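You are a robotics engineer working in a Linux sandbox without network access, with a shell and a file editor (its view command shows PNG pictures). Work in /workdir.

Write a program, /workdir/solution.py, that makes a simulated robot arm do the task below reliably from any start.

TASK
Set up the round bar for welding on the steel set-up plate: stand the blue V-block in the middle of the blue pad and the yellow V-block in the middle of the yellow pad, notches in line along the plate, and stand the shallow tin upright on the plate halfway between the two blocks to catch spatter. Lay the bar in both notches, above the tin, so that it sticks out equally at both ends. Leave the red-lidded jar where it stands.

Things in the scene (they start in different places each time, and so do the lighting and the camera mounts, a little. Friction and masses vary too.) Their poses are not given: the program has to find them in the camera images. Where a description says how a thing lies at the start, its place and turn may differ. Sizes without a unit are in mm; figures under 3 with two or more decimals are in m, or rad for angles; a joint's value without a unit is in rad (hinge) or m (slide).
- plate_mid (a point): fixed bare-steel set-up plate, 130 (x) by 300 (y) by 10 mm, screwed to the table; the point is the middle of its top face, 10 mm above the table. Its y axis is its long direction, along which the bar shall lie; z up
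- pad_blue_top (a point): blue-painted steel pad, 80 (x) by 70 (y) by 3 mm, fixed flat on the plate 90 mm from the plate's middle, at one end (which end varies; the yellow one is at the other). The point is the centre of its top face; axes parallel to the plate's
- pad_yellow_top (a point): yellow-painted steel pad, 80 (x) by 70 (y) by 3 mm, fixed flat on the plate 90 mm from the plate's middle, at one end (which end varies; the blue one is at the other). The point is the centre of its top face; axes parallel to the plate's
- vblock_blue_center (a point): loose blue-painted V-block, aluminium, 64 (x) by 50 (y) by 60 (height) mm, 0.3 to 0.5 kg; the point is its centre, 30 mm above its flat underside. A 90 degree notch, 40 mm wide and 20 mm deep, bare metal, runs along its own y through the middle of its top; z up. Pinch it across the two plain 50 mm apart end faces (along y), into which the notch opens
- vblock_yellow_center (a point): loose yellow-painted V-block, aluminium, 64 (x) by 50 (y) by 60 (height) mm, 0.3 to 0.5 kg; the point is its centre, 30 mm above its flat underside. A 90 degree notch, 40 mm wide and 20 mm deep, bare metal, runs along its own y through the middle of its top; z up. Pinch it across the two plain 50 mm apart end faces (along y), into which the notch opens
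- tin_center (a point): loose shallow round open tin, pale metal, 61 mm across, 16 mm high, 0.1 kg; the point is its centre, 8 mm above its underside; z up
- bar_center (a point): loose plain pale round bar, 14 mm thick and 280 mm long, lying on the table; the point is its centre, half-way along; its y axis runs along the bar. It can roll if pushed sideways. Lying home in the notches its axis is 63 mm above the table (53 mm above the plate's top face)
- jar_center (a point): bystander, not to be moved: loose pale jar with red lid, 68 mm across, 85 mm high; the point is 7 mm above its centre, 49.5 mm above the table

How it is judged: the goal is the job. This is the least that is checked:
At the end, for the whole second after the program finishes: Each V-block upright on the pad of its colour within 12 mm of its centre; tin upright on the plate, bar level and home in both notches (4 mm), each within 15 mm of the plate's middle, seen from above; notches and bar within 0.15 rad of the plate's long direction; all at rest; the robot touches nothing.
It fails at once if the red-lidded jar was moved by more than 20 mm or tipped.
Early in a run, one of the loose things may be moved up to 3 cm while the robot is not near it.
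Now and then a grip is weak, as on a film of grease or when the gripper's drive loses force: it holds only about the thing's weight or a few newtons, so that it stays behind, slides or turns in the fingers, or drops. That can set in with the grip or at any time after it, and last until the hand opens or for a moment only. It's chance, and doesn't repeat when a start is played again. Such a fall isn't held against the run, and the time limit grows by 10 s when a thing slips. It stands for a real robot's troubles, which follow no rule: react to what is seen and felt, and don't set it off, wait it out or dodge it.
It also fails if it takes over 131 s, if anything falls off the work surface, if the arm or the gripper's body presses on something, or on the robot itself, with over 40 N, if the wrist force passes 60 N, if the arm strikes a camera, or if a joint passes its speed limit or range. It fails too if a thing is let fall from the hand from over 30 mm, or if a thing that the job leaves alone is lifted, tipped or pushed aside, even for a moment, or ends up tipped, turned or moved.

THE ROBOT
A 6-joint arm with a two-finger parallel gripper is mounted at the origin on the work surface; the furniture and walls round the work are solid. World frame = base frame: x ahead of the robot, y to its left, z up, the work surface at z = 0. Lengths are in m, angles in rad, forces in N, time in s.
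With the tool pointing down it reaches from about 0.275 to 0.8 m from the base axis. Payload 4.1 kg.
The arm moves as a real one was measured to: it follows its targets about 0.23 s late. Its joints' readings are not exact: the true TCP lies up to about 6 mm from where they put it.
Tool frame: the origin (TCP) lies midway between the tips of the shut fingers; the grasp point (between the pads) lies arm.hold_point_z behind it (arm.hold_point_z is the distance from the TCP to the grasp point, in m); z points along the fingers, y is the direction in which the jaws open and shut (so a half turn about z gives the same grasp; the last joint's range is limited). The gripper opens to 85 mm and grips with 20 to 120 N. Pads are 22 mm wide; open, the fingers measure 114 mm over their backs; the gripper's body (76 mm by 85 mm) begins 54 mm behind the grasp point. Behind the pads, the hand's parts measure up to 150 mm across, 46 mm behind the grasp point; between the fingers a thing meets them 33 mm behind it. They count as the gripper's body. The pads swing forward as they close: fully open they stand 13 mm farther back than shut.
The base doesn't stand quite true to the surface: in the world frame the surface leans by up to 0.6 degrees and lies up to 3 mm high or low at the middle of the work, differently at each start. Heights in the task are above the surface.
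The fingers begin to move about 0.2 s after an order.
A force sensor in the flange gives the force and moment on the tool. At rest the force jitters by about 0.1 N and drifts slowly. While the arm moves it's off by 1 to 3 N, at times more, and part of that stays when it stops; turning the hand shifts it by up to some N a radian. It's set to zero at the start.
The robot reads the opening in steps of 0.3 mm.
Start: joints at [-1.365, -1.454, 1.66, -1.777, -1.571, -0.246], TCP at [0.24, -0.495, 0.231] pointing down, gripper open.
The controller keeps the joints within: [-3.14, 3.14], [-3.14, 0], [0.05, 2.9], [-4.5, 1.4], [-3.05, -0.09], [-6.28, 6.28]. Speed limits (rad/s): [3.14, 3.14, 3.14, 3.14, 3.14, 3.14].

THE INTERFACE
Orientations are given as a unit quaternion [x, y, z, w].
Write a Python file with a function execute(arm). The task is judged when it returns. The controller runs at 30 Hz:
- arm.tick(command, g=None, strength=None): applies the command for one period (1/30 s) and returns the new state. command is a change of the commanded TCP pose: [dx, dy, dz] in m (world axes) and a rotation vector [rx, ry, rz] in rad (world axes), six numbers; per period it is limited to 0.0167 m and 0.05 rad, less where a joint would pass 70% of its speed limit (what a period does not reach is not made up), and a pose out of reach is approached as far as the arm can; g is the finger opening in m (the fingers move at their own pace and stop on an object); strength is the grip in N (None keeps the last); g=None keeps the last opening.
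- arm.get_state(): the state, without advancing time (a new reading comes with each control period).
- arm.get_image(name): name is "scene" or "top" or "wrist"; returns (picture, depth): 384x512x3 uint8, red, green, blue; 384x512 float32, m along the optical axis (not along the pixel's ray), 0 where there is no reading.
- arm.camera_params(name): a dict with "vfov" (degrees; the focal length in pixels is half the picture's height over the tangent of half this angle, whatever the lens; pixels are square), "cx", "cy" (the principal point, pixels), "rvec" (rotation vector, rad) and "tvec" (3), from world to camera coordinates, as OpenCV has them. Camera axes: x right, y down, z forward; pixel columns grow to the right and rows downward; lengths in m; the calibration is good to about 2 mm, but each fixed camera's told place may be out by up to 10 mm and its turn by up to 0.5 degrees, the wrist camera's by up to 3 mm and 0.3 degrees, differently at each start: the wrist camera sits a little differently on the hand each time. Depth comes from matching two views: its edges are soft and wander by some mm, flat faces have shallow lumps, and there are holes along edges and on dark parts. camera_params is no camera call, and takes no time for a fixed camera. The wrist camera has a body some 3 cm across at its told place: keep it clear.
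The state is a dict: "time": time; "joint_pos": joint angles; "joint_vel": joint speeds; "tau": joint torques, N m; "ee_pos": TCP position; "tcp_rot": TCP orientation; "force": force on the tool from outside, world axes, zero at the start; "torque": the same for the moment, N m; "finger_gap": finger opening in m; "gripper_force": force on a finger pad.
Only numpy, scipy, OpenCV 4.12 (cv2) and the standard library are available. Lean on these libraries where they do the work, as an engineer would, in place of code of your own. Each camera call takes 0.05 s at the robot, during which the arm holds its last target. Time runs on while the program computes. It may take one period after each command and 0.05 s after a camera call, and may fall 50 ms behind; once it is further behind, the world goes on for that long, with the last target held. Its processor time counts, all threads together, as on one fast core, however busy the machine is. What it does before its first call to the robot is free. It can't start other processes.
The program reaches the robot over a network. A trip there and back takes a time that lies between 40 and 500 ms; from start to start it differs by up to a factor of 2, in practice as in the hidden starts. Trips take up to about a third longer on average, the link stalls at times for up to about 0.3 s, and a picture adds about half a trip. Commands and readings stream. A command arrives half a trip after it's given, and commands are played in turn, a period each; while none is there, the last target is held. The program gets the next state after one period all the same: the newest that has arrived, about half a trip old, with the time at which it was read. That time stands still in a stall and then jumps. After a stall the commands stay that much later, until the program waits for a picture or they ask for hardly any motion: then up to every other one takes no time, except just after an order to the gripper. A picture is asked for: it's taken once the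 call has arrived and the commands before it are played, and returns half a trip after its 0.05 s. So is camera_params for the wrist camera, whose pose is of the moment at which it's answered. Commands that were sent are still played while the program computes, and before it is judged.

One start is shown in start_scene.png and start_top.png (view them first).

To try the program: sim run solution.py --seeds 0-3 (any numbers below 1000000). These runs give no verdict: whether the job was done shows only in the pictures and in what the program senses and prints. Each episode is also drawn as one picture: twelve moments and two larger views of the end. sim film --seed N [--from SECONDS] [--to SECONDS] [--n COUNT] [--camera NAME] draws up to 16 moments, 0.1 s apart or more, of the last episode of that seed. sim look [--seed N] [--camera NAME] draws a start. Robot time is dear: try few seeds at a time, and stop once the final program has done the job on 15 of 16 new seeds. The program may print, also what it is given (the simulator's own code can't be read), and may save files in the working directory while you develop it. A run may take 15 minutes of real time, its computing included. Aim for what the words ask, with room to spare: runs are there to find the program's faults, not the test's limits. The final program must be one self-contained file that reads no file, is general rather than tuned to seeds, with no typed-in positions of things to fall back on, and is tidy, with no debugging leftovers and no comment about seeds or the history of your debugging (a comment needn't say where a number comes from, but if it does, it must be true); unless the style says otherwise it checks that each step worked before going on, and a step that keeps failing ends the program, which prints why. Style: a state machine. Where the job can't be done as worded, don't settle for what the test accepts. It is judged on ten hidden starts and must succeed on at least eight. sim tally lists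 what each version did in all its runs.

View /workdir/start_scene.png

View /workdir/start_top.png

```bash
cd /workdir; ls -la; sim --help; sim run --help; sim look --help; sim film --help; nproc; python3 -c "import numpy, scipy, cv2; print(numpy.__version__, scipy.__version__, cv2.__version__)"
```

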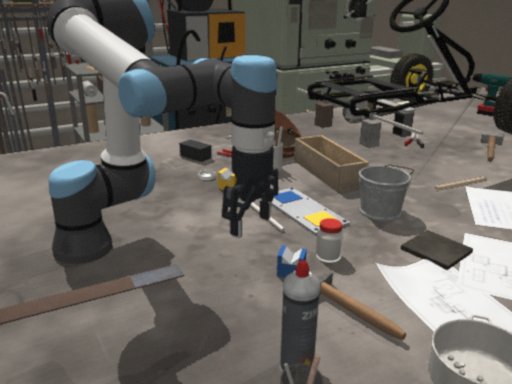

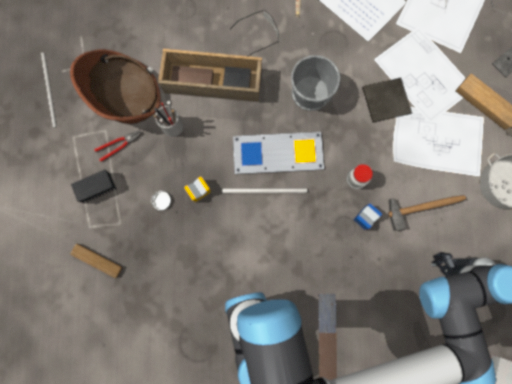

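```text
total 544
drwxr-xr-x  3 agent agent   4096 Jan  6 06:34 .
drwxr-xr-x 23 root  root    4096 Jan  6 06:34 ..
drwxr-xr-x  2 agent agent   4096 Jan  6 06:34 pics
-rw-r--r--  1 agent agent 283866 Jan  1  1970 start_scene.png
-rw-r--r--  1 agent agent 257951 Jan  1  1970 start_top.png
usage: sim [-h] {run,look,film,tally} ...

positional arguments:
  {run,look,film,tally}

options:
  -h, --help            show this help message and exit
usage: sim run [-h] [--seeds SEEDS] [--film] program

positional arguments:
  program

options:
  -h, --help     show this help message and exit
  --seeds SEEDS
  --film
usage: sim look [-h] [--seed SEED] [--camera CAMERA]

options:
  -h, --help       show this help message and exit
  --seed SEED
  --camera CAMERA
usage: sim film [-h] [--seed SEED] [--from START] [--to STOP] [--n N]
                [--camera CAMERA]

options:
  -h, --help       show this help message and exit
  --seed SEED
  --from START
  --to STOP
  --n N
  --camera CAMERA
4
2.3.5 1.16.1 4.12.0
```

```bash
cd /workdir; for s in 0 1 2 3 4 5 6 7; do sim look --seed $s --camera top; done; sim look --seed 0 --camera wrist; sim look --seed 1; ls -la pics; sim tally
```

```text
picture: /workdir/pics/look_1.png
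picture: /workdir/pics/look_2.png
picture: /workdir/pics/look_3.png
picture: /workdir/pics/look_4.png
picture: /workdir/pics/look_5.png
picture: /workdir/pics/look_6.png
picture: /workdir/pics/look_7.png
picture: /workdir/pics/look_8.png
picture: /workdir/pics/look_9.png
picture: /workdir/pics/look_10.png
total 2536
drwxr-xr-x 2 agent agent   4096 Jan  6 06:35 .
drwxr-xr-x 3 agent agent   4096 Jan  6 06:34 ..
-rw-r--r-- 1 agent agent 257515 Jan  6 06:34 look_1.png
-rw-r--r-- 1 agent agent 280875 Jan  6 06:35 look_10.png
-rw-r--r-- 1 agent agent 260348 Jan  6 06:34 look_2.png
-rw-r--r-- 1 agent agent 260325 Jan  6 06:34 look_3.png
-rw-r--r-- 1 agent agent 258572 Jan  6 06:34 look_4.png
-rw-r--r-- 1 agent agent 262468 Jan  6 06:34 look_5.png
-rw-r--r-- 1 agent agent 261885 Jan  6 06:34 look_6.png
-rw-r--r-- 1 agent agent 257250 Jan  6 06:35 look_7.png
-rw-r--r-- 1 agent agent 261373 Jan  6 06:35 look_8.png
-rw-r--r-- 1 agent agent 211094 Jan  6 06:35 look_9.png
no runs yet
```

```bash
cd /workdir; python3 -c "
import cv2,numpy as np
im=[cv2.imread(f'pics/look_{i}.png') for i in range(1,11)]
print([i.shape for i in im])
cv2.imwrite('m.png',np.vstack([np.hstack(im[i:i+3]) for i in (0,3,6)]))"
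```

View /workdir/m.png

```text
[(384, 512, 3), (384, 512, 3), (384, 512, 3), (384, 512, 3), (384, 512, 3), (384, 512, 3), (384, 512, 3), (384, 512, 3), (384, 512, 3), (384, 512, 3)]
```

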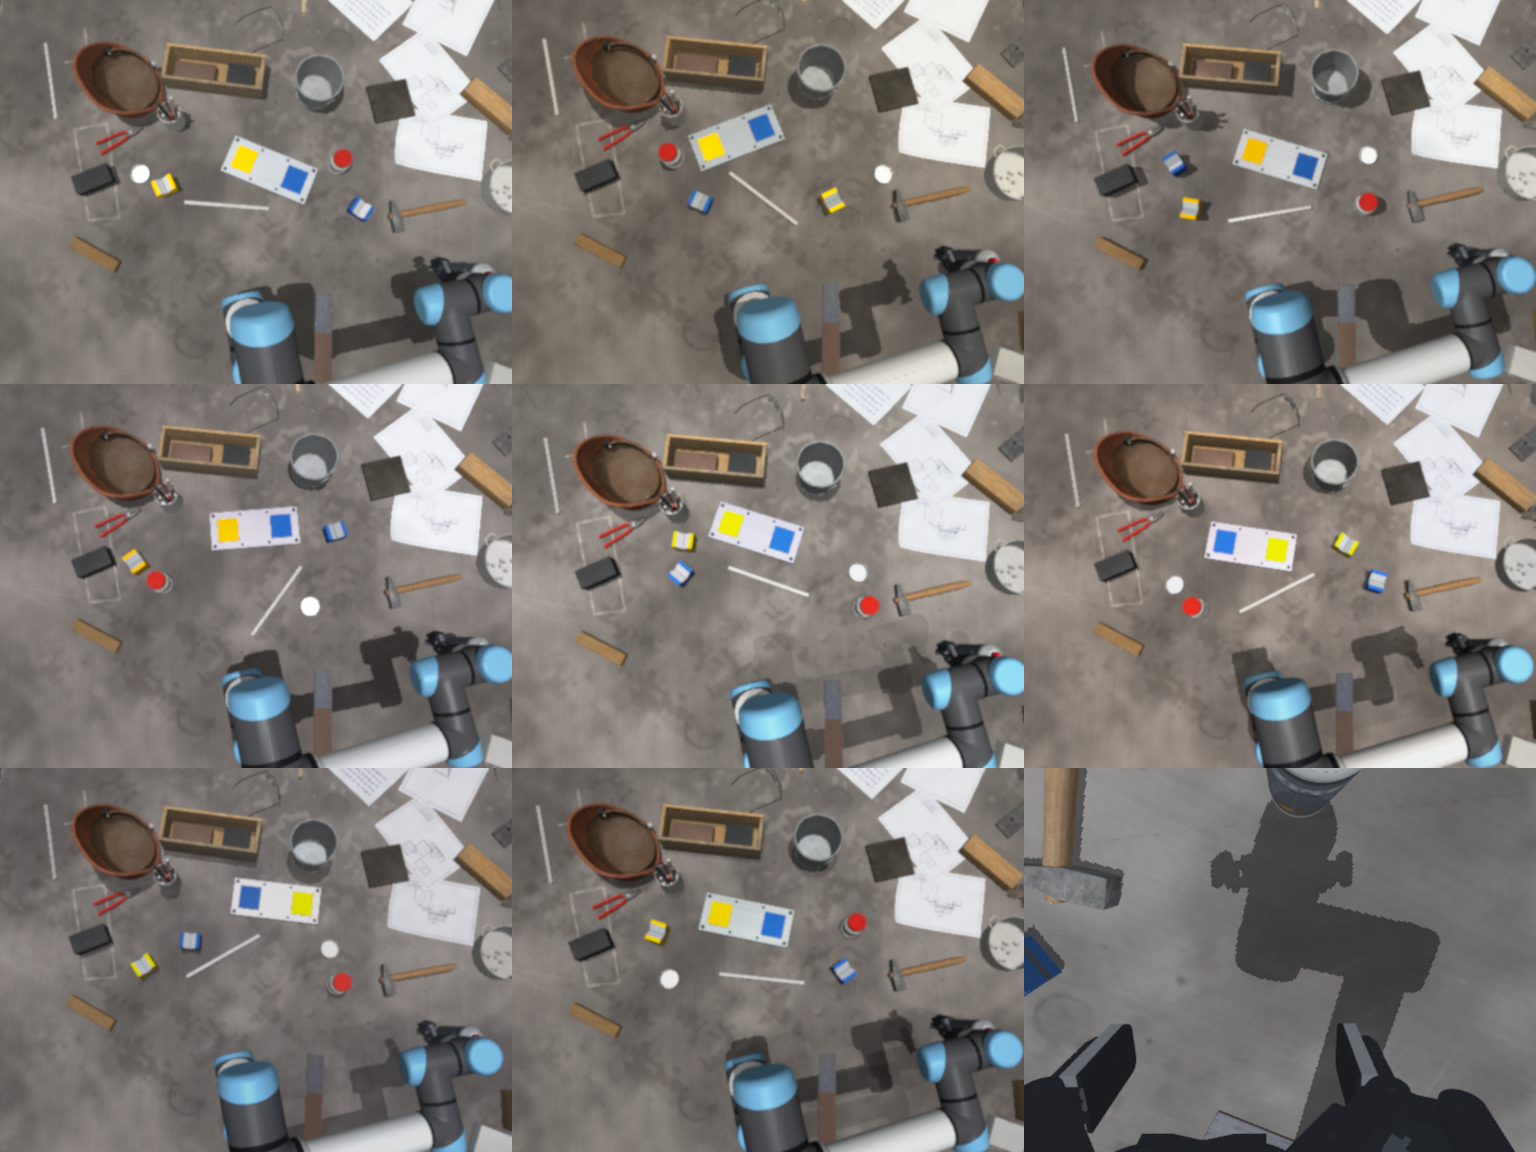

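```bash
cd /workdir; mkdir -p data; cat > probe.py <<'E'
import numpy as np, pickle, time
from scipy.spatial.transform import Rotation as Rot
def execute(arm):
    D={}
    s=arm.get_state(); print(s, arm.hold_point_z, [a for a in dir(arm) if a[0]!='_'])
    def snap(tag,name):
        t=arm.get_state()['time']
        im,d=arm.get_image(name); t1=arm.get_state()['time'];p=arm.camera_params(name)
        D[tag]=(im,d,p,arm.get_state()); print(tag,t,t1,arm.get_state()['time'],p)
    for n in ('top','scene','wrist'): snap(n,n)
    P=np.array(s['ee_pos']); R=Rot.from_quat(s['tcp_rot']); print(R.as_matrix())
    log=[]
    def go(p,r,T):
        nonlocal P,R
        n=int(T*30); P0=P.copy(); w=(r*R.inv()).as_rotvec(); a0=0
        for i in range(1,n+1):
            u=i/n; a=u*u*(3-2*u)
            st=arm.tick(list((np.array(p)-P0)*(a-a0))+list(w*(a-a0))); a0=a
            log.append((P0+(np.array(p)-P0)*a,st))
        P=np.array(p);R=r
        for i in range(30): log.append((P,arm.tick([0]*6)))
        st=log[-1][1];print(p,np.round(st['ee_pos'],4),np.round(st['joint_pos'],2),np.round(st['force'],1),(Rot.from_quat(st['tcp_rot'])*R.inv()).as_rotvec())
    R0=R
    go([0.3,-0.42,0.3],R0,1)
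    for i,(p,a) in enumerate([([0.45,-0.25,0.28],0),([0.5,0.0,0.28],0),([0.45,0.27,0.28],0),([0.45,0.27,0.15],1.5),([0.5,0.,0.2],1.5)]):
        go(p,Rot.from_rotvec([0,0,a])*R0,2); snap(f'w{i}','wrist')
    D['log']=log
    pickle.dump(D,open(f'data/p{int(abs(D["top"][2]["tvec"][0])*1e5)}.pkl','wb'))
E
sim run probe.py --seeds 0; ls data
```

```text
seed 0: ran (20.33 s)
  peaks (forces smoothed over 0.04 s; joint_speed as a share of its limit): {'wrist_N': 0.56, 'joint_speed': 0.35}
  printed:
    {'time': 0.0, 'joint_pos': array([-1.365096, -1.4535  ,  1.660008, -1.777296, -1.5708  , -0.246108]), 'joint_vel': array([ 0.00086108, -0.00058185, -0.00180916, -0.00047202, -0.00174727,
            0.00011621]), 'tau': array([-1.06856640e-01, -2.78195414e+01, -2.26779626e+01, -2.52019278e+00,
           -1.07425893e-02,  1.70443864e-03]), 'ee_pos': array([ 0.24012362, -0.49479074,  0.23130186]), 'tcp_rot': array([ 8.47523783e-01, -5.30757419e-01, -4.20853585e-06, -1.73066845e-06]), 'force': array([0., 0., 0.]), 'torque': array([-7.22273806e-05, -1.01626232e-03,  6.14747646e-04]), 'gripper_force': 0.0, 'finger_gap': 0.08544600000000001} 0.0187 ['MotionError', 'camera_params', 'get_image', 'get_state', 'hold_point_z', 'tick']
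    top 0.0 0.125 0.125 {'vfov': 47.846270918991024, 'cx': 255.3519236669128, 'cy': 185.30607208865734, 'rvec': array([ 2.1377389 , -2.13885497,  0.16351186]), 'tvec': array([4.32878538e-04, 5.38544802e-01, 1.36661116e+00])}
    scene 0.125 0.2667 0.2667 {'vfov': 42.333122585367924, 'cx': 259.92933496449666, 'cy': 189.99133272278922, 'rvec': array([ 1.92161338, -0.52861686,  0.2978544 ]), 'tvec': array([-0.45535853,  0.17098027,  1.34905022])}
    wrist 0.2667 0.4833 0.5583 {'vfov': 58.44292175348659, 'cx': 257.0021555079241, 'cy': 190.0105393477188, 'rvec': array([-0.68174991,  2.96562794,  0.44818393]), 'tvec': array([-0.020048  ,  0.48809705,  0.54177918])}
    [[ 4.36593125e-01 -8.99659071e-01 -5.29653820e-06]
     [-8.99659071e-01 -4.36593125e-01  7.40098859e-06]
     [-8.97079868e-06  1.53385790e-06 -1.00000000e+00]]
    [0.3, -0.42, 0.3] [ 0.3  -0.42  0.3 ] [-1.21 -1.55  1.59 -1.61 -1.57 -0.09] [-0.5  0.3 -0.9] [-2.33684485e-05 -7.34174036e-06 -1.20000094e-05]
    [0.45, -0.25, 0.28] [ 0.45 -0.25  0.28] [-0.77 -1.56  1.64 -1.66 -1.57  0.35] [-0.9 -0.6 -0.3] [-1.25951681e-05 -5.37410806e-06 -2.40000086e-05]
    w0 5.5667 5.75 5.8667 {'vfov': 58.44292175348659, 'cx': 257.0021555079241, 'cy': 190.0105393477188, 'rvec': array([-0.68175023,  2.96562837,  0.44818389]), 'tvec': array([0.27569012, 0.35093582, 0.55000899])}
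    [0.5, 0.0, 0.28] [ 0.5  -0.    0.28] [-0.27 -1.59  1.68 -1.66 -1.57  0.85] [-0.4 -0.5  0.2] [-8.70808087e-06  3.71014497e-06 -1.19999632e-05]
    w1 8.8417 9.0583 9.15 {'vfov': 58.44292175348659, 'cx': 257.0021555079241, 'cy': 190.0105393477188, 'rvec': array([-0.6817501 ,  2.96562831,  0.44818359]), 'tvec': array([0.42980823, 0.1569469 , 0.48987638])}
    [0.45, 0.27, 0.28] [0.45 0.27 0.28] [ 0.28 -1.53  1.62 -1.66 -1.57  1.4 ] [ 0.3 -0.2 -0.4] [-1.32476852e-05  1.67799317e-06  4.12928395e-11]
    w2 12.15 12.3417 12.4417 {'vfov': 58.44292175348659, 'cx': 257.0021555079241, 'cy': 190.0105393477188, 'rvec': array([-0.68175004,  2.96562811,  0.4481836 ]), 'tvec': array([ 0.50268825, -0.0959684 ,  0.41163102])}
    [0.45, 0.27, 0.15] [0.45 0.27 0.15] [ 0.28 -1.45  1.88 -2.   -1.57 -0.1 ] [-10.9  -7.    0.5] [ 2.25468460e-06 -1.23081561e-05 -6.00000015e-05]
    w3 15.425 15.6583 15.7417 {'vfov': 58.44292175348659, 'cx': 257.0021555079241, 'cy': 190.0105393477188, 'rvec': array([-2.38853758,  1.61605601,  0.2454077 ]), 'tvec': array([0.0631522 , 0.48169042, 0.45460426])}
    [0.5, 0.0, 0.2] [0.5 0.  0.2] [-0.27 -1.55  1.85 -1.87 -1.57 -0.65] [-11.1  -6.8  -0.2] [-2.97935116e-06 -2.18726952e-05 -1.19999805e-05]
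    w4 18.7417 18.8917 19.0 {'vfov': 58.44292175348659, 'cx': 257.0021555079241, 'cy': 190.0105393477188, 'rvec': array([-2.38853977,  1.6160527 ,  0.24540695]), 'tvec': array([-0.2060253 ,  0.4152733 ,  0.48673407])}
seed 0 drawn, picture: /workdir/pics/film_1_0.png
1 run
p43.pkl
```

```bash
cd /workdir; cat > viz.py <<'E'
import pickle,sys,cv2,numpy as np
from scipy.spatial.transform import Rotation as Rot
def cloud(d,p):
    f=192/np.tan(np.radians(p['vfov'])/2); v,u=np.mgrid[:384,:512]
    c=np.dstack([(u-p['cx'])/f*d,(v-p['cy'])/f*d,d]); R=Rot.from_rotvec(p['rvec']).as_matrix()
    return (c-p['tvec'])@R
def hv(d,p):
    z=cloud(d,p)[...,2]; h=cv2.applyColorMap(np.clip((z+.01)/.09*255,0,255).astype('u1'),cv2.COLORMAP_TURBO); h[d==0]=0; return h
if __name__=='__main__':
    D=pickle.load(open(sys.argv[1],'rb')); t=[]
    for k in ['top','w0','w1','w2','w3','w4']:
        im,d,p,s=D[k]; t.append(np.hstack([im[...,::-1],hv(d,p)]))
        R=Rot.from_rotvec(p['rvec']).as_matrix(); C=-R.T@p['tvec']; T=Rot.from_quat(s['tcp_rot']).as_matrix()
        print(k,C,T.T@(C-s['ee_pos']),(T.T@R.T).round(3))
    cv2.imwrite('m.png',np.vstack([np.hstack(t[i:i+2]) for i in (0,2,4)]))
    L=D['log']
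    for P,s in L[60:150:4]: print(round(s['time'],3),P.round(4),s['ee_pos'].round(4),s['force'].round(1))
E
python3 viz.py data/p43.pkl
```

View /workdir/m.png

View /workdir/pics/film_1_0.png

```text
top [ 0.31914314 -0.00504892  1.43379878] [-0.40610561 -0.28489934 -1.20249347] [[ 0.9   -0.432  0.065]
 [ 0.437  0.888 -0.142]
 [ 0.004  0.156  0.988]]
w0 [ 0.4648565  -0.32762066  0.42218955] [ 0.07631318  0.02051634 -0.14218309] [[-0.    -0.955 -0.295]
 [ 1.     0.    -0.001]
 [ 0.001 -0.295  0.955]]
w1 [ 0.51485666 -0.07762057  0.42218951] [ 0.07631671  0.02052063 -0.14218699] [[-0.    -0.955 -0.295]
 [ 1.     0.    -0.001]
 [ 0.001 -0.295  0.955]]
w2 [0.46485677 0.19237943 0.42218935] [ 0.07631185  0.02051783 -0.14218209] [[-0.    -0.955 -0.295]
 [ 1.     0.    -0.001]
 [ 0.001 -0.295  0.955]]
w3 [0.52847072 0.27932566 0.29218962] [ 0.07631629  0.0205214  -0.14219089] [[-0.    -0.955 -0.295]
 [ 1.     0.    -0.001]
 [ 0.001 -0.295  0.955]]
w4 [0.57847038 0.00932694 0.34218916] [ 0.07631497  0.02052073 -0.14218114] [[-0.    -0.955 -0.295]
 [ 1.     0.    -0.001]
 [ 0.001 -0.295  0.955]]
2.6 [ 0.3001 -0.4199  0.3   ] [ 0.3  -0.42  0.3 ] [-0.6  0.4 -0.9]
2.733 [ 0.303  -0.4167  0.2996] [ 0.3  -0.42  0.3 ] [-0.7  0.3 -1.2]
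2.867 [ 0.3091 -0.4097  0.2988] [ 0.3003 -0.4197  0.3   ] [-0.9 -0.3 -0.8]
3.0 [ 0.3181 -0.3995  0.2976] [ 0.3024 -0.4173  0.2997] [-0.6 -0.9 -0.4]
3.133 [ 0.3293 -0.3868  0.2961] [ 0.3072 -0.4119  0.299 ] [-0.8 -0.8 -0.5]
3.275 [ 0.3423 -0.3721  0.2944] [ 0.3153 -0.4028  0.298 ] [-0.8 -0.1  0.3]
3.408 [ 0.3564 -0.3561  0.2925] [ 0.3255 -0.3914  0.2966] [-1.6 -0.5 -0.3]
3.533 [ 0.3713 -0.3392  0.2905] [ 0.3368 -0.3788  0.2951] [-0.3  0.2 -1. ]
3.65 [ 0.3862 -0.3223  0.2885] [ 0.3485 -0.3656  0.2936] [-1.   0.  -0.5]
3.8 [ 0.4008 -0.3058  0.2866] [ 0.3646 -0.3475  0.2914] [-0.4 -0.6  0.2]
3.942 [ 0.4144 -0.2903  0.2847] [ 0.3802 -0.3298  0.2894] [-1.   0.2 -1. ]
4.075 [ 0.4266 -0.2766  0.2831] [ 0.3947 -0.3134  0.2874] [-0.2 -0.4  0.2]
4.2 [ 0.4367 -0.265   0.2818] [ 0.4077 -0.2986  0.2857] [-0.1 -0.3  0.4]
4.325 [ 0.4444 -0.2564  0.2808] [ 0.4196 -0.2851  0.2841] [-1.3  0.  -0.6]
4.467 [ 0.4489 -0.2512  0.2801] [ 0.4312 -0.2718  0.2826] [-0.3  0.3 -0.4]
4.592 [ 0.45 -0.25  0.28] [ 0.4393 -0.2624  0.2815] [-0.2  0.  -0.6]
4.733 [ 0.45 -0.25  0.28] [ 0.4456 -0.2551  0.2806] [-0.1 -0.2 -0.1]
4.875 [ 0.45 -0.25  0.28] [ 0.4485 -0.2517  0.2802] [-0.5 -0.4 -0.5]
5.008 [ 0.45 -0.25  0.28] [ 0.4495 -0.2506  0.2801] [-0.6 -0.2 -0.7]
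5.117 [ 0.45 -0.25  0.28] [ 0.4498 -0.2502  0.28  ] [-0.8 -0.3 -0.3]
5.275 [ 0.45 -0.25  0.28] [ 0.45   -0.2501  0.28  ] [-0.9 -0.5 -0.2]
5.383 [ 0.45 -0.25  0.28] [ 0.45 -0.25  0.28] [-0.5 -0.3 -0.1]
5.533 [ 0.45 -0.25  0.28] [ 0.45 -0.25  0.28] [-0.8 -0.5 -0.6]
```

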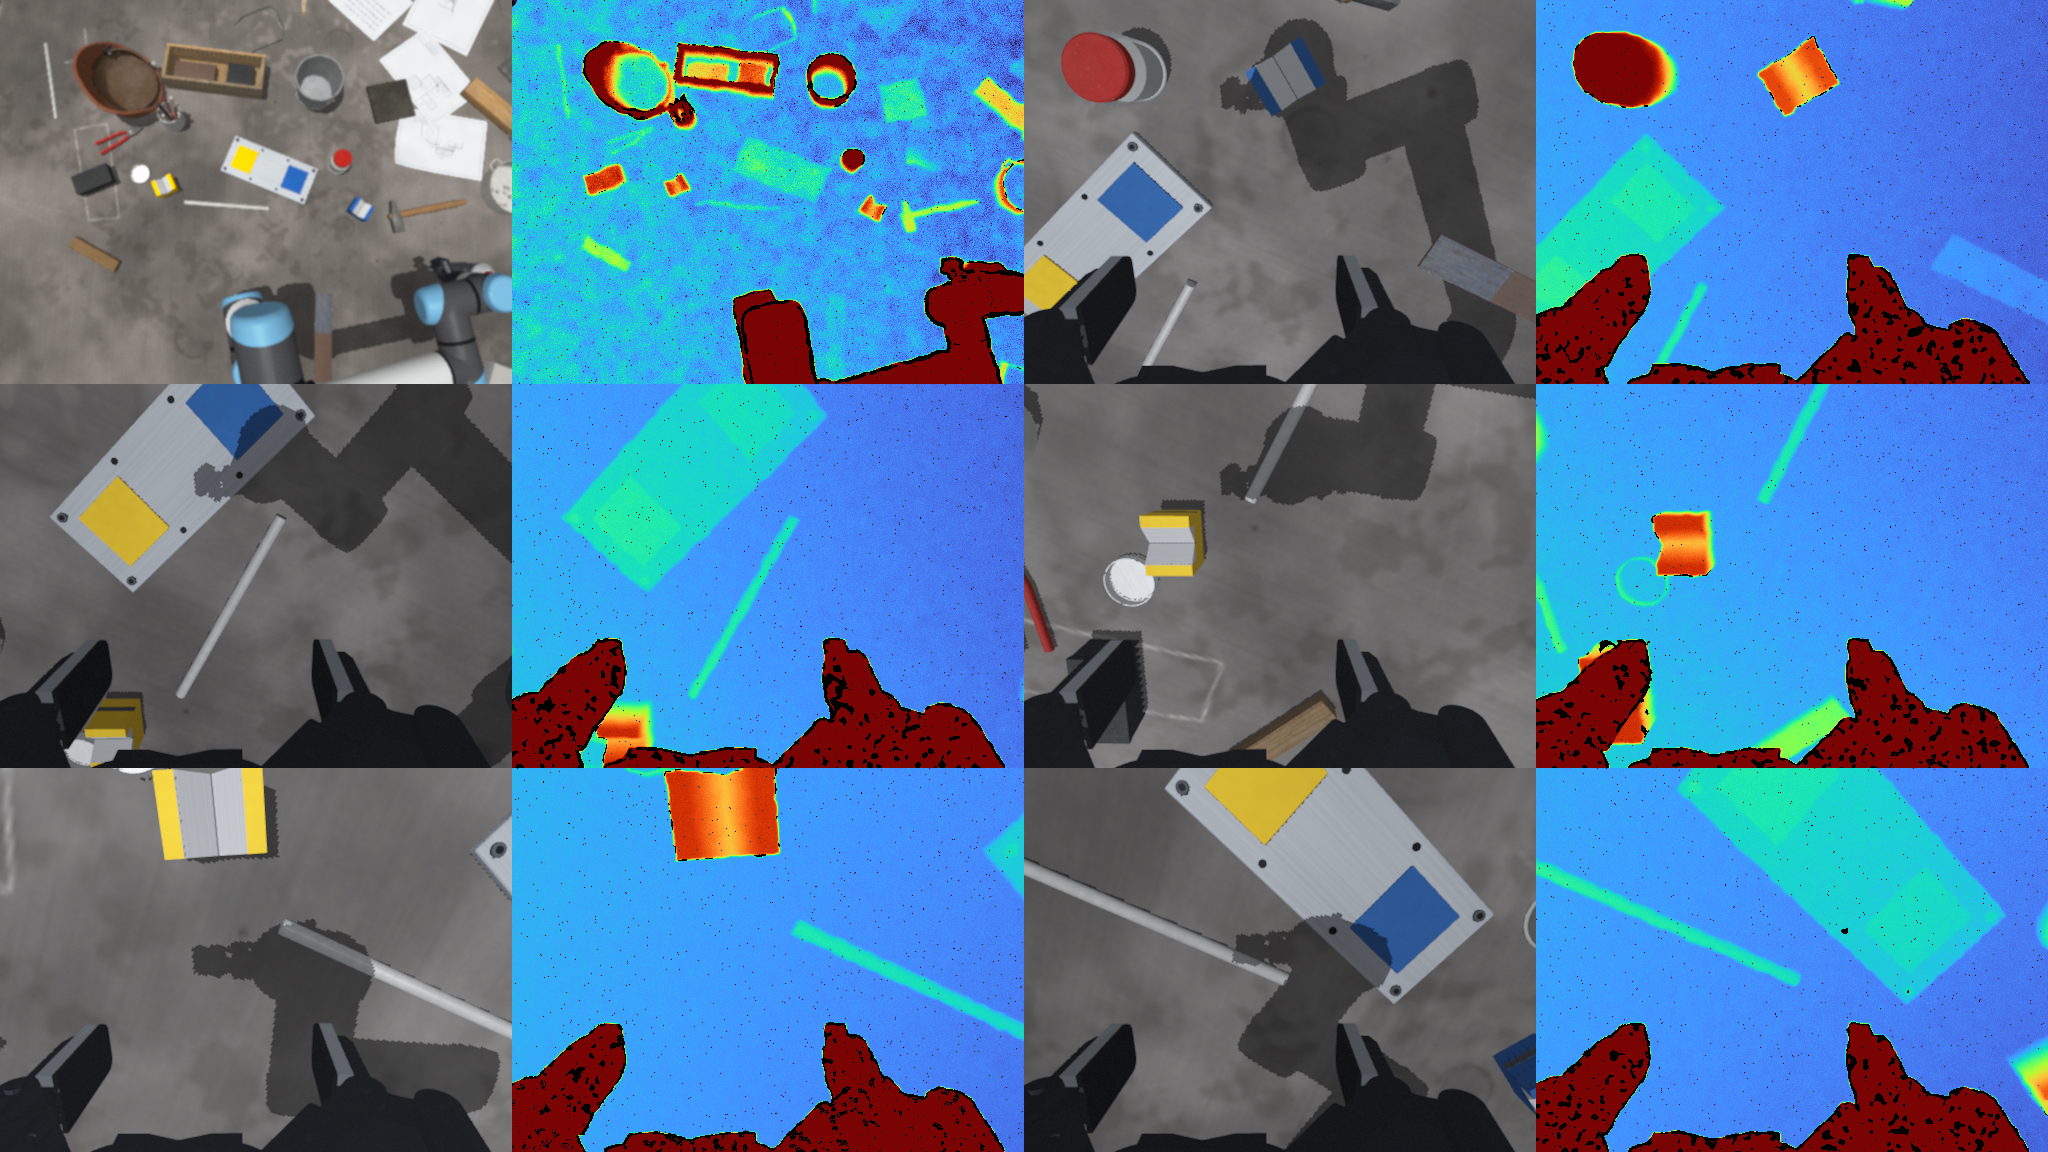

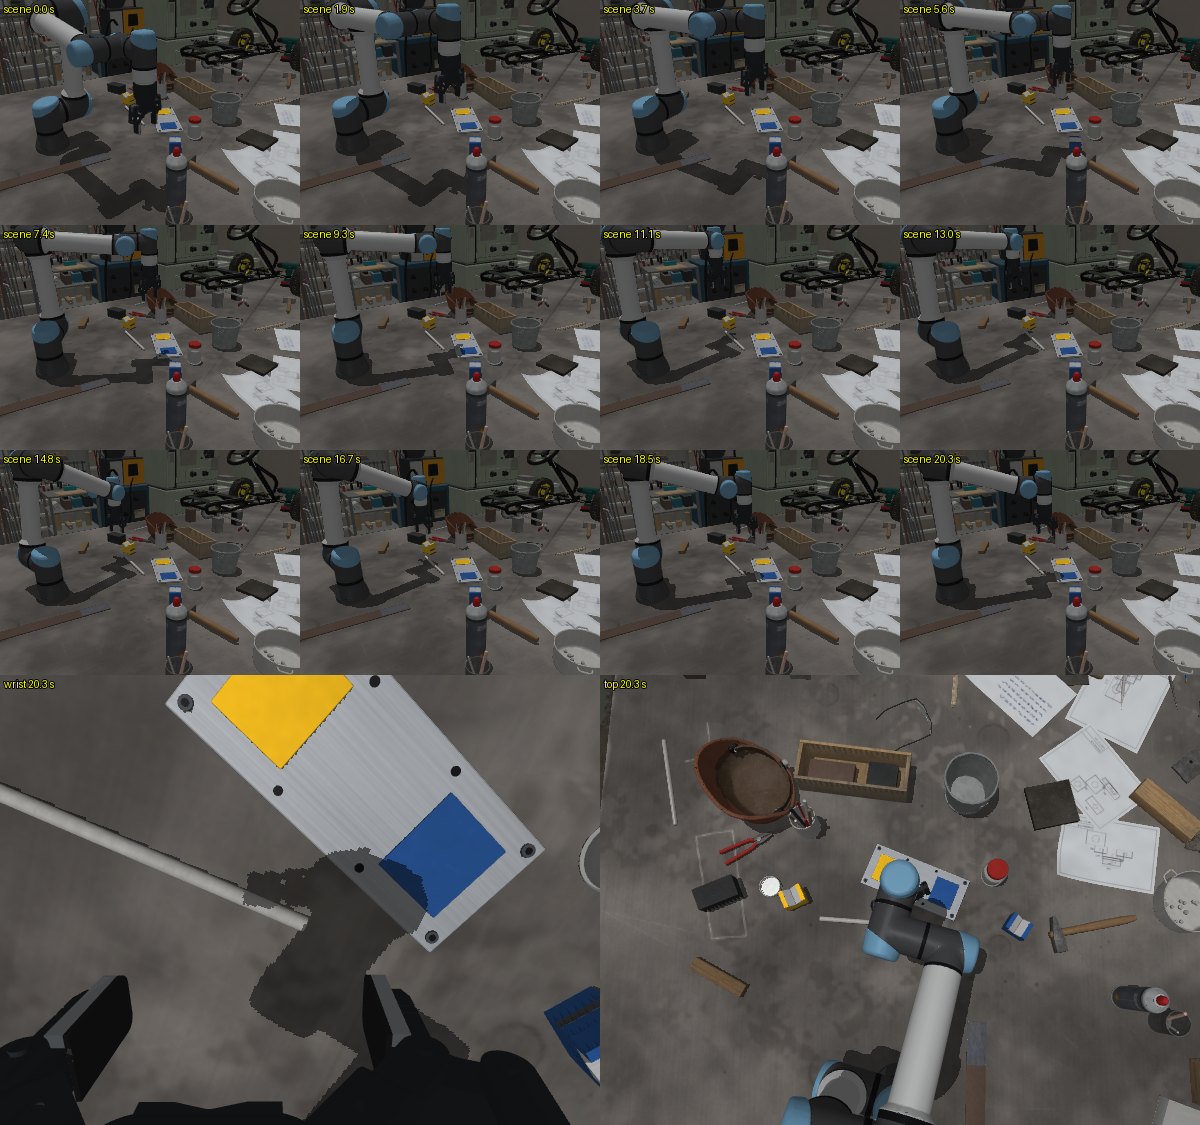

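```bash
cd /workdir; cat > an.py <<'E'
from viz import *
D=pickle.load(open(sys.argv[1],'rb'))
for k in ['top','wrist','w0','w1','w2','w3','w4']:
    im,d,p,s=D[k]; P=cloud(d,p); R=Rot.from_rotvec(p['rvec']).as_matrix(); C=-R.T@p['tvec']
    m=(d>0)&(abs(P[...,2])<.02); X=P[m]; c0=X.mean(0); A=np.c_[X[:,:2]-c0[:2],np.ones(len(X))]; w=np.ones(len(X),bool)
    for t in (.008,.004,.003,.003):
        c=np.linalg.lstsq(A[w],X[w,2],rcond=None)[0]; r=X[:,2]-A@c; w=abs(r)<t
    print(k,c0.round(3),c.round(4),r[w].std().round(5), 'tilt in cam',(R@np.r_[c[:2],0]).round(4),'mind',d[d>0].min())
    hsv=cv2.cvtColor(im,cv2.COLOR_RGB2HSV)
    for n,lo,hi in (('y',18,38),('b',100,120)):
        mm=((hsv[...,0]>=lo)&(hsv[...,0]<=hi)&(hsv[...,1]>130)&(hsv[...,2]>40)).astype('u1')
        N,L,st,_=cv2.connectedComponentsWithStats(mm)
        for i in range(1,N):
            if st[i,4]>(20 if k=='top' else 300):
                Q=P[(L==i)&(d>0)]; rc=cv2.minAreaRect((Q[:,:2]*1000).astype('f4')); print('   ',n,st[i,4],np.round(rc[0],1),np.round(rc[1],1),round(rc[2],1),np.median(Q[:,2]).round(4),np.median(hsv[L==i],0))
im,d,p,s=D['w1']; P=cloud(d,p); T=(P-s['ee_pos'])@Rot.from_quat(s['tcp_rot']).as_matrix()
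Q=T[(d>0)&(T[...,2]<.02)]*1000
o=np.zeros((700,1800,3),'u1')
for q in Q:
    c=(255,int(np.clip(128+q[0]*5,0,255)),0)
    cv2.circle(o,(int(500+q[1]*6),int(550+q[2]*6)),0,c); cv2.circle(o,(int(1400+q[0]*6),int(550+q[2]*6)),0,(255,255,255) if q[1]>0 else (0,0,255))
for x in (500-255,500,500+255,1400-66,1400,1466): cv2.line(o,(x,0),(x,700),(0,100,0))
for y in (550,550-78): cv2.line(o,(0,y),(1800,y),(0,100,0))
cv2.imwrite('m.png',o)
E
python3 an.py data/p43.pkl
```

View /workdir/m.png

```text
top [0.557 0.025 0.01 ] [-0.0018  0.0058  0.01  ] 0.00166 tilt in cam [-0.0058  0.0018 -0.0003] mind 0.7394284
    y 458 [630.8  37.8] [68.1 77.5] 67.1 0.0238 [ 27. 255. 253.]
    y 217 [541.3 300.7] [66.6 77.8] 23.2 0.0501 [ 24. 229. 235.]
    b 424 [ 562.1 -127.9] [63.8 75. ] 67.1 0.0215 [107. 196. 194.]
    b 69 [ 475.8 -312.7] [11.4 53.6] 56.4 0.0635 [108. 179. 167.]
    b 42 [ 447.4 -362.2] [12.5 53.3] 54.5 0.0569 [109. 162. 183.]
wrist [ 0.199 -0.482  0.004] [0.0104 0.0047 0.0038] 0.0008 tilt in cam [-0.0114 -0.0003 -0.0001] mind 0.07045384
    b 502 [ 443.  -361.6] [ 5.9 49.7] 57.8 0.0169 [108. 173.  97.]
    b 514 [ 433.2 -344.8] [24.2 48.3] 11.6 0.0437 [108. 173.  97.]
w0 [ 0.396 -0.233  0.006] [0.0115 0.0091 0.0049] 0.00087 tilt in cam [-0.0143  0.003   0.0009] mind 0.070040554
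    y 1802 [594.5 -68.8] [303.   52.3] 67.6 0.0232 [ 24. 190. 212.]
    b 613 [ 450.  -358.2] [13.4 51.8] 57.5 0.0641 [108. 176.  97.]
    b 574 [ 480.5 -313.1] [14.9 54.9] 59.1 0.0647 [108. 175.  96.]
    b 3354 [ 561.1 -123.4] [69.9 78.8] 68.7 0.0208 [107. 173. 168.]
w1 [0.458 0.015 0.008] [0.0106 0.0129 0.0064] 0.00086 tilt in cam [-0.0152  0.0067  0.0021] mind 0.070369534
    y 4024 [629.3  45.5] [71.  79.7] 68.5 0.0215 [ 24. 193. 203.]
    y 1773 [535.8 300.5] [54.2 75.6] 82.5 0.046 [ 23. 200. 107.]
    b 4346 [ 564.2 -122.3] [69.1 79.4] 68.9 0.0187 [108. 177. 153.]
w2 [0.41  0.282 0.008] [0.0077 0.016  0.0082] 0.00087 tilt in cam [-0.0139  0.0105  0.0033] mind 0.07077285
    y 1753 [544.7 324.6] [74.  76.1] 29.5 0.0667 [ 24. 187. 225.]
w3 [0.453 0.245 0.008] [0.0001 0.0168 0.0077] 0.00072 tilt in cam [-0.0155 -0.0061 -0.0019] mind 0.07021064
    y 1767 [531.3 343.8] [63.  23.9] 32.2 0.0689 [ 25. 182. 246.]
    y 1709 [549.7 288.7] [48.4 13.5] 25.6 0.0683 [ 25. 183. 243.]
w4 [ 0.493 -0.026  0.009] [0.0031 0.0138 0.0062] 0.00078 tilt in cam [-0.0116 -0.0077 -0.0024] mind 0.07086172
    y 5337 [627.9  44. ] [69.9 79.6] 68.7 0.0204 [ 24. 192. 210.]
    b 5850 [ 563.  -123.6] [69.4 79.4] 68.9 0.018 [108. 178. 146.]
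    b 1548 [ 457.  -320.3] [85.9 41.5] 22.9 0.0283 [109. 180.  85.]
```

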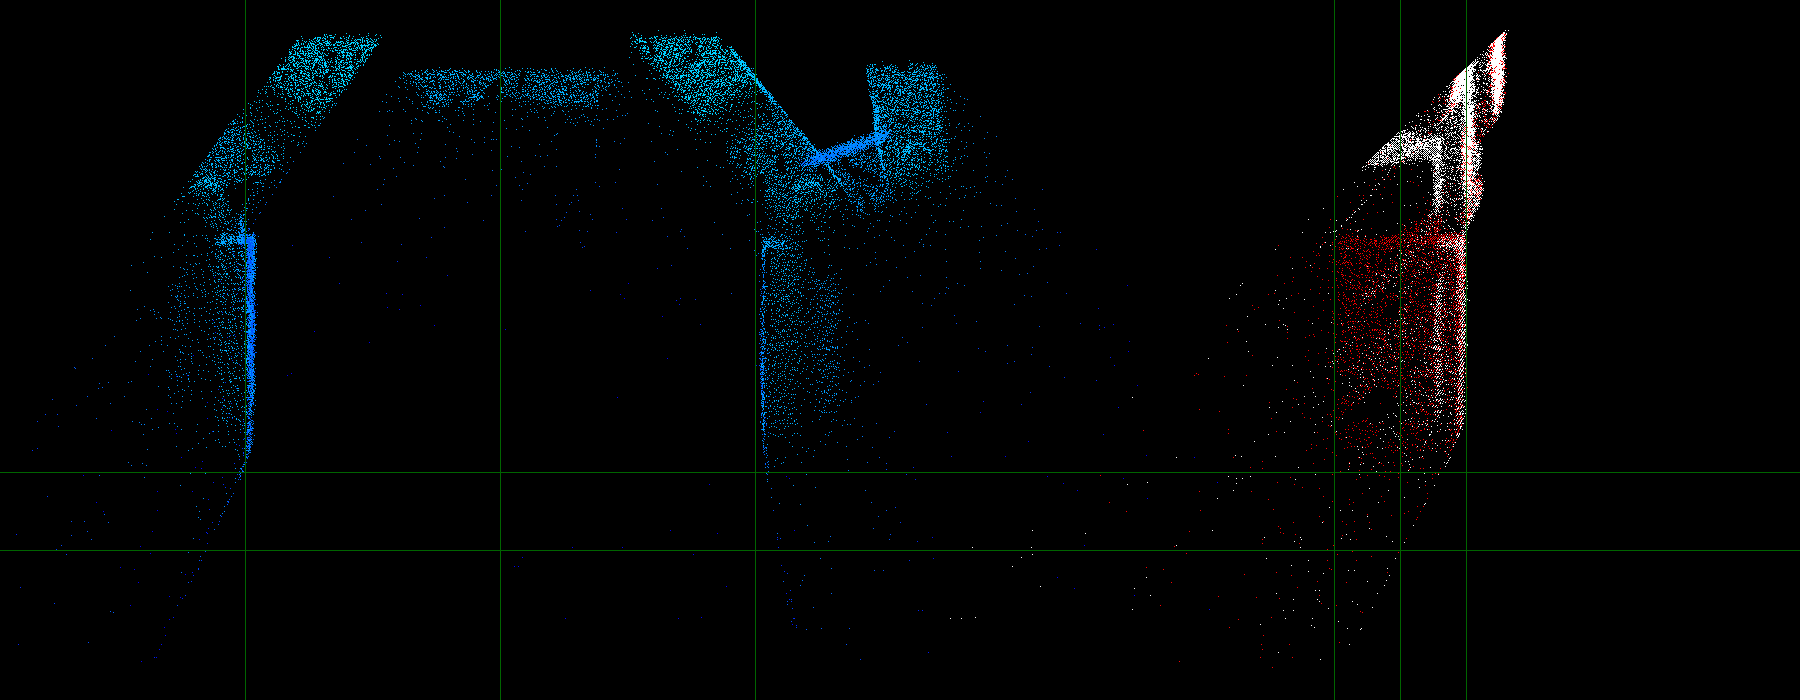

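```bash
cd /workdir; for s in $(seq 8 31); do sim look --seed $s --camera top >/dev/null; done; python3 -c "
import cv2,numpy as np
im=[cv2.resize(cv2.imread(f'pics/look_{i}.png')[80:270,70:420],None,fx=1.4,fy=1.4) for i in range(11,35)]
cv2.imwrite('m.png',np.vstack([np.hstack(im[i:i+4]) for i in range(0,24,4)]))"
```

View /workdir/m.png

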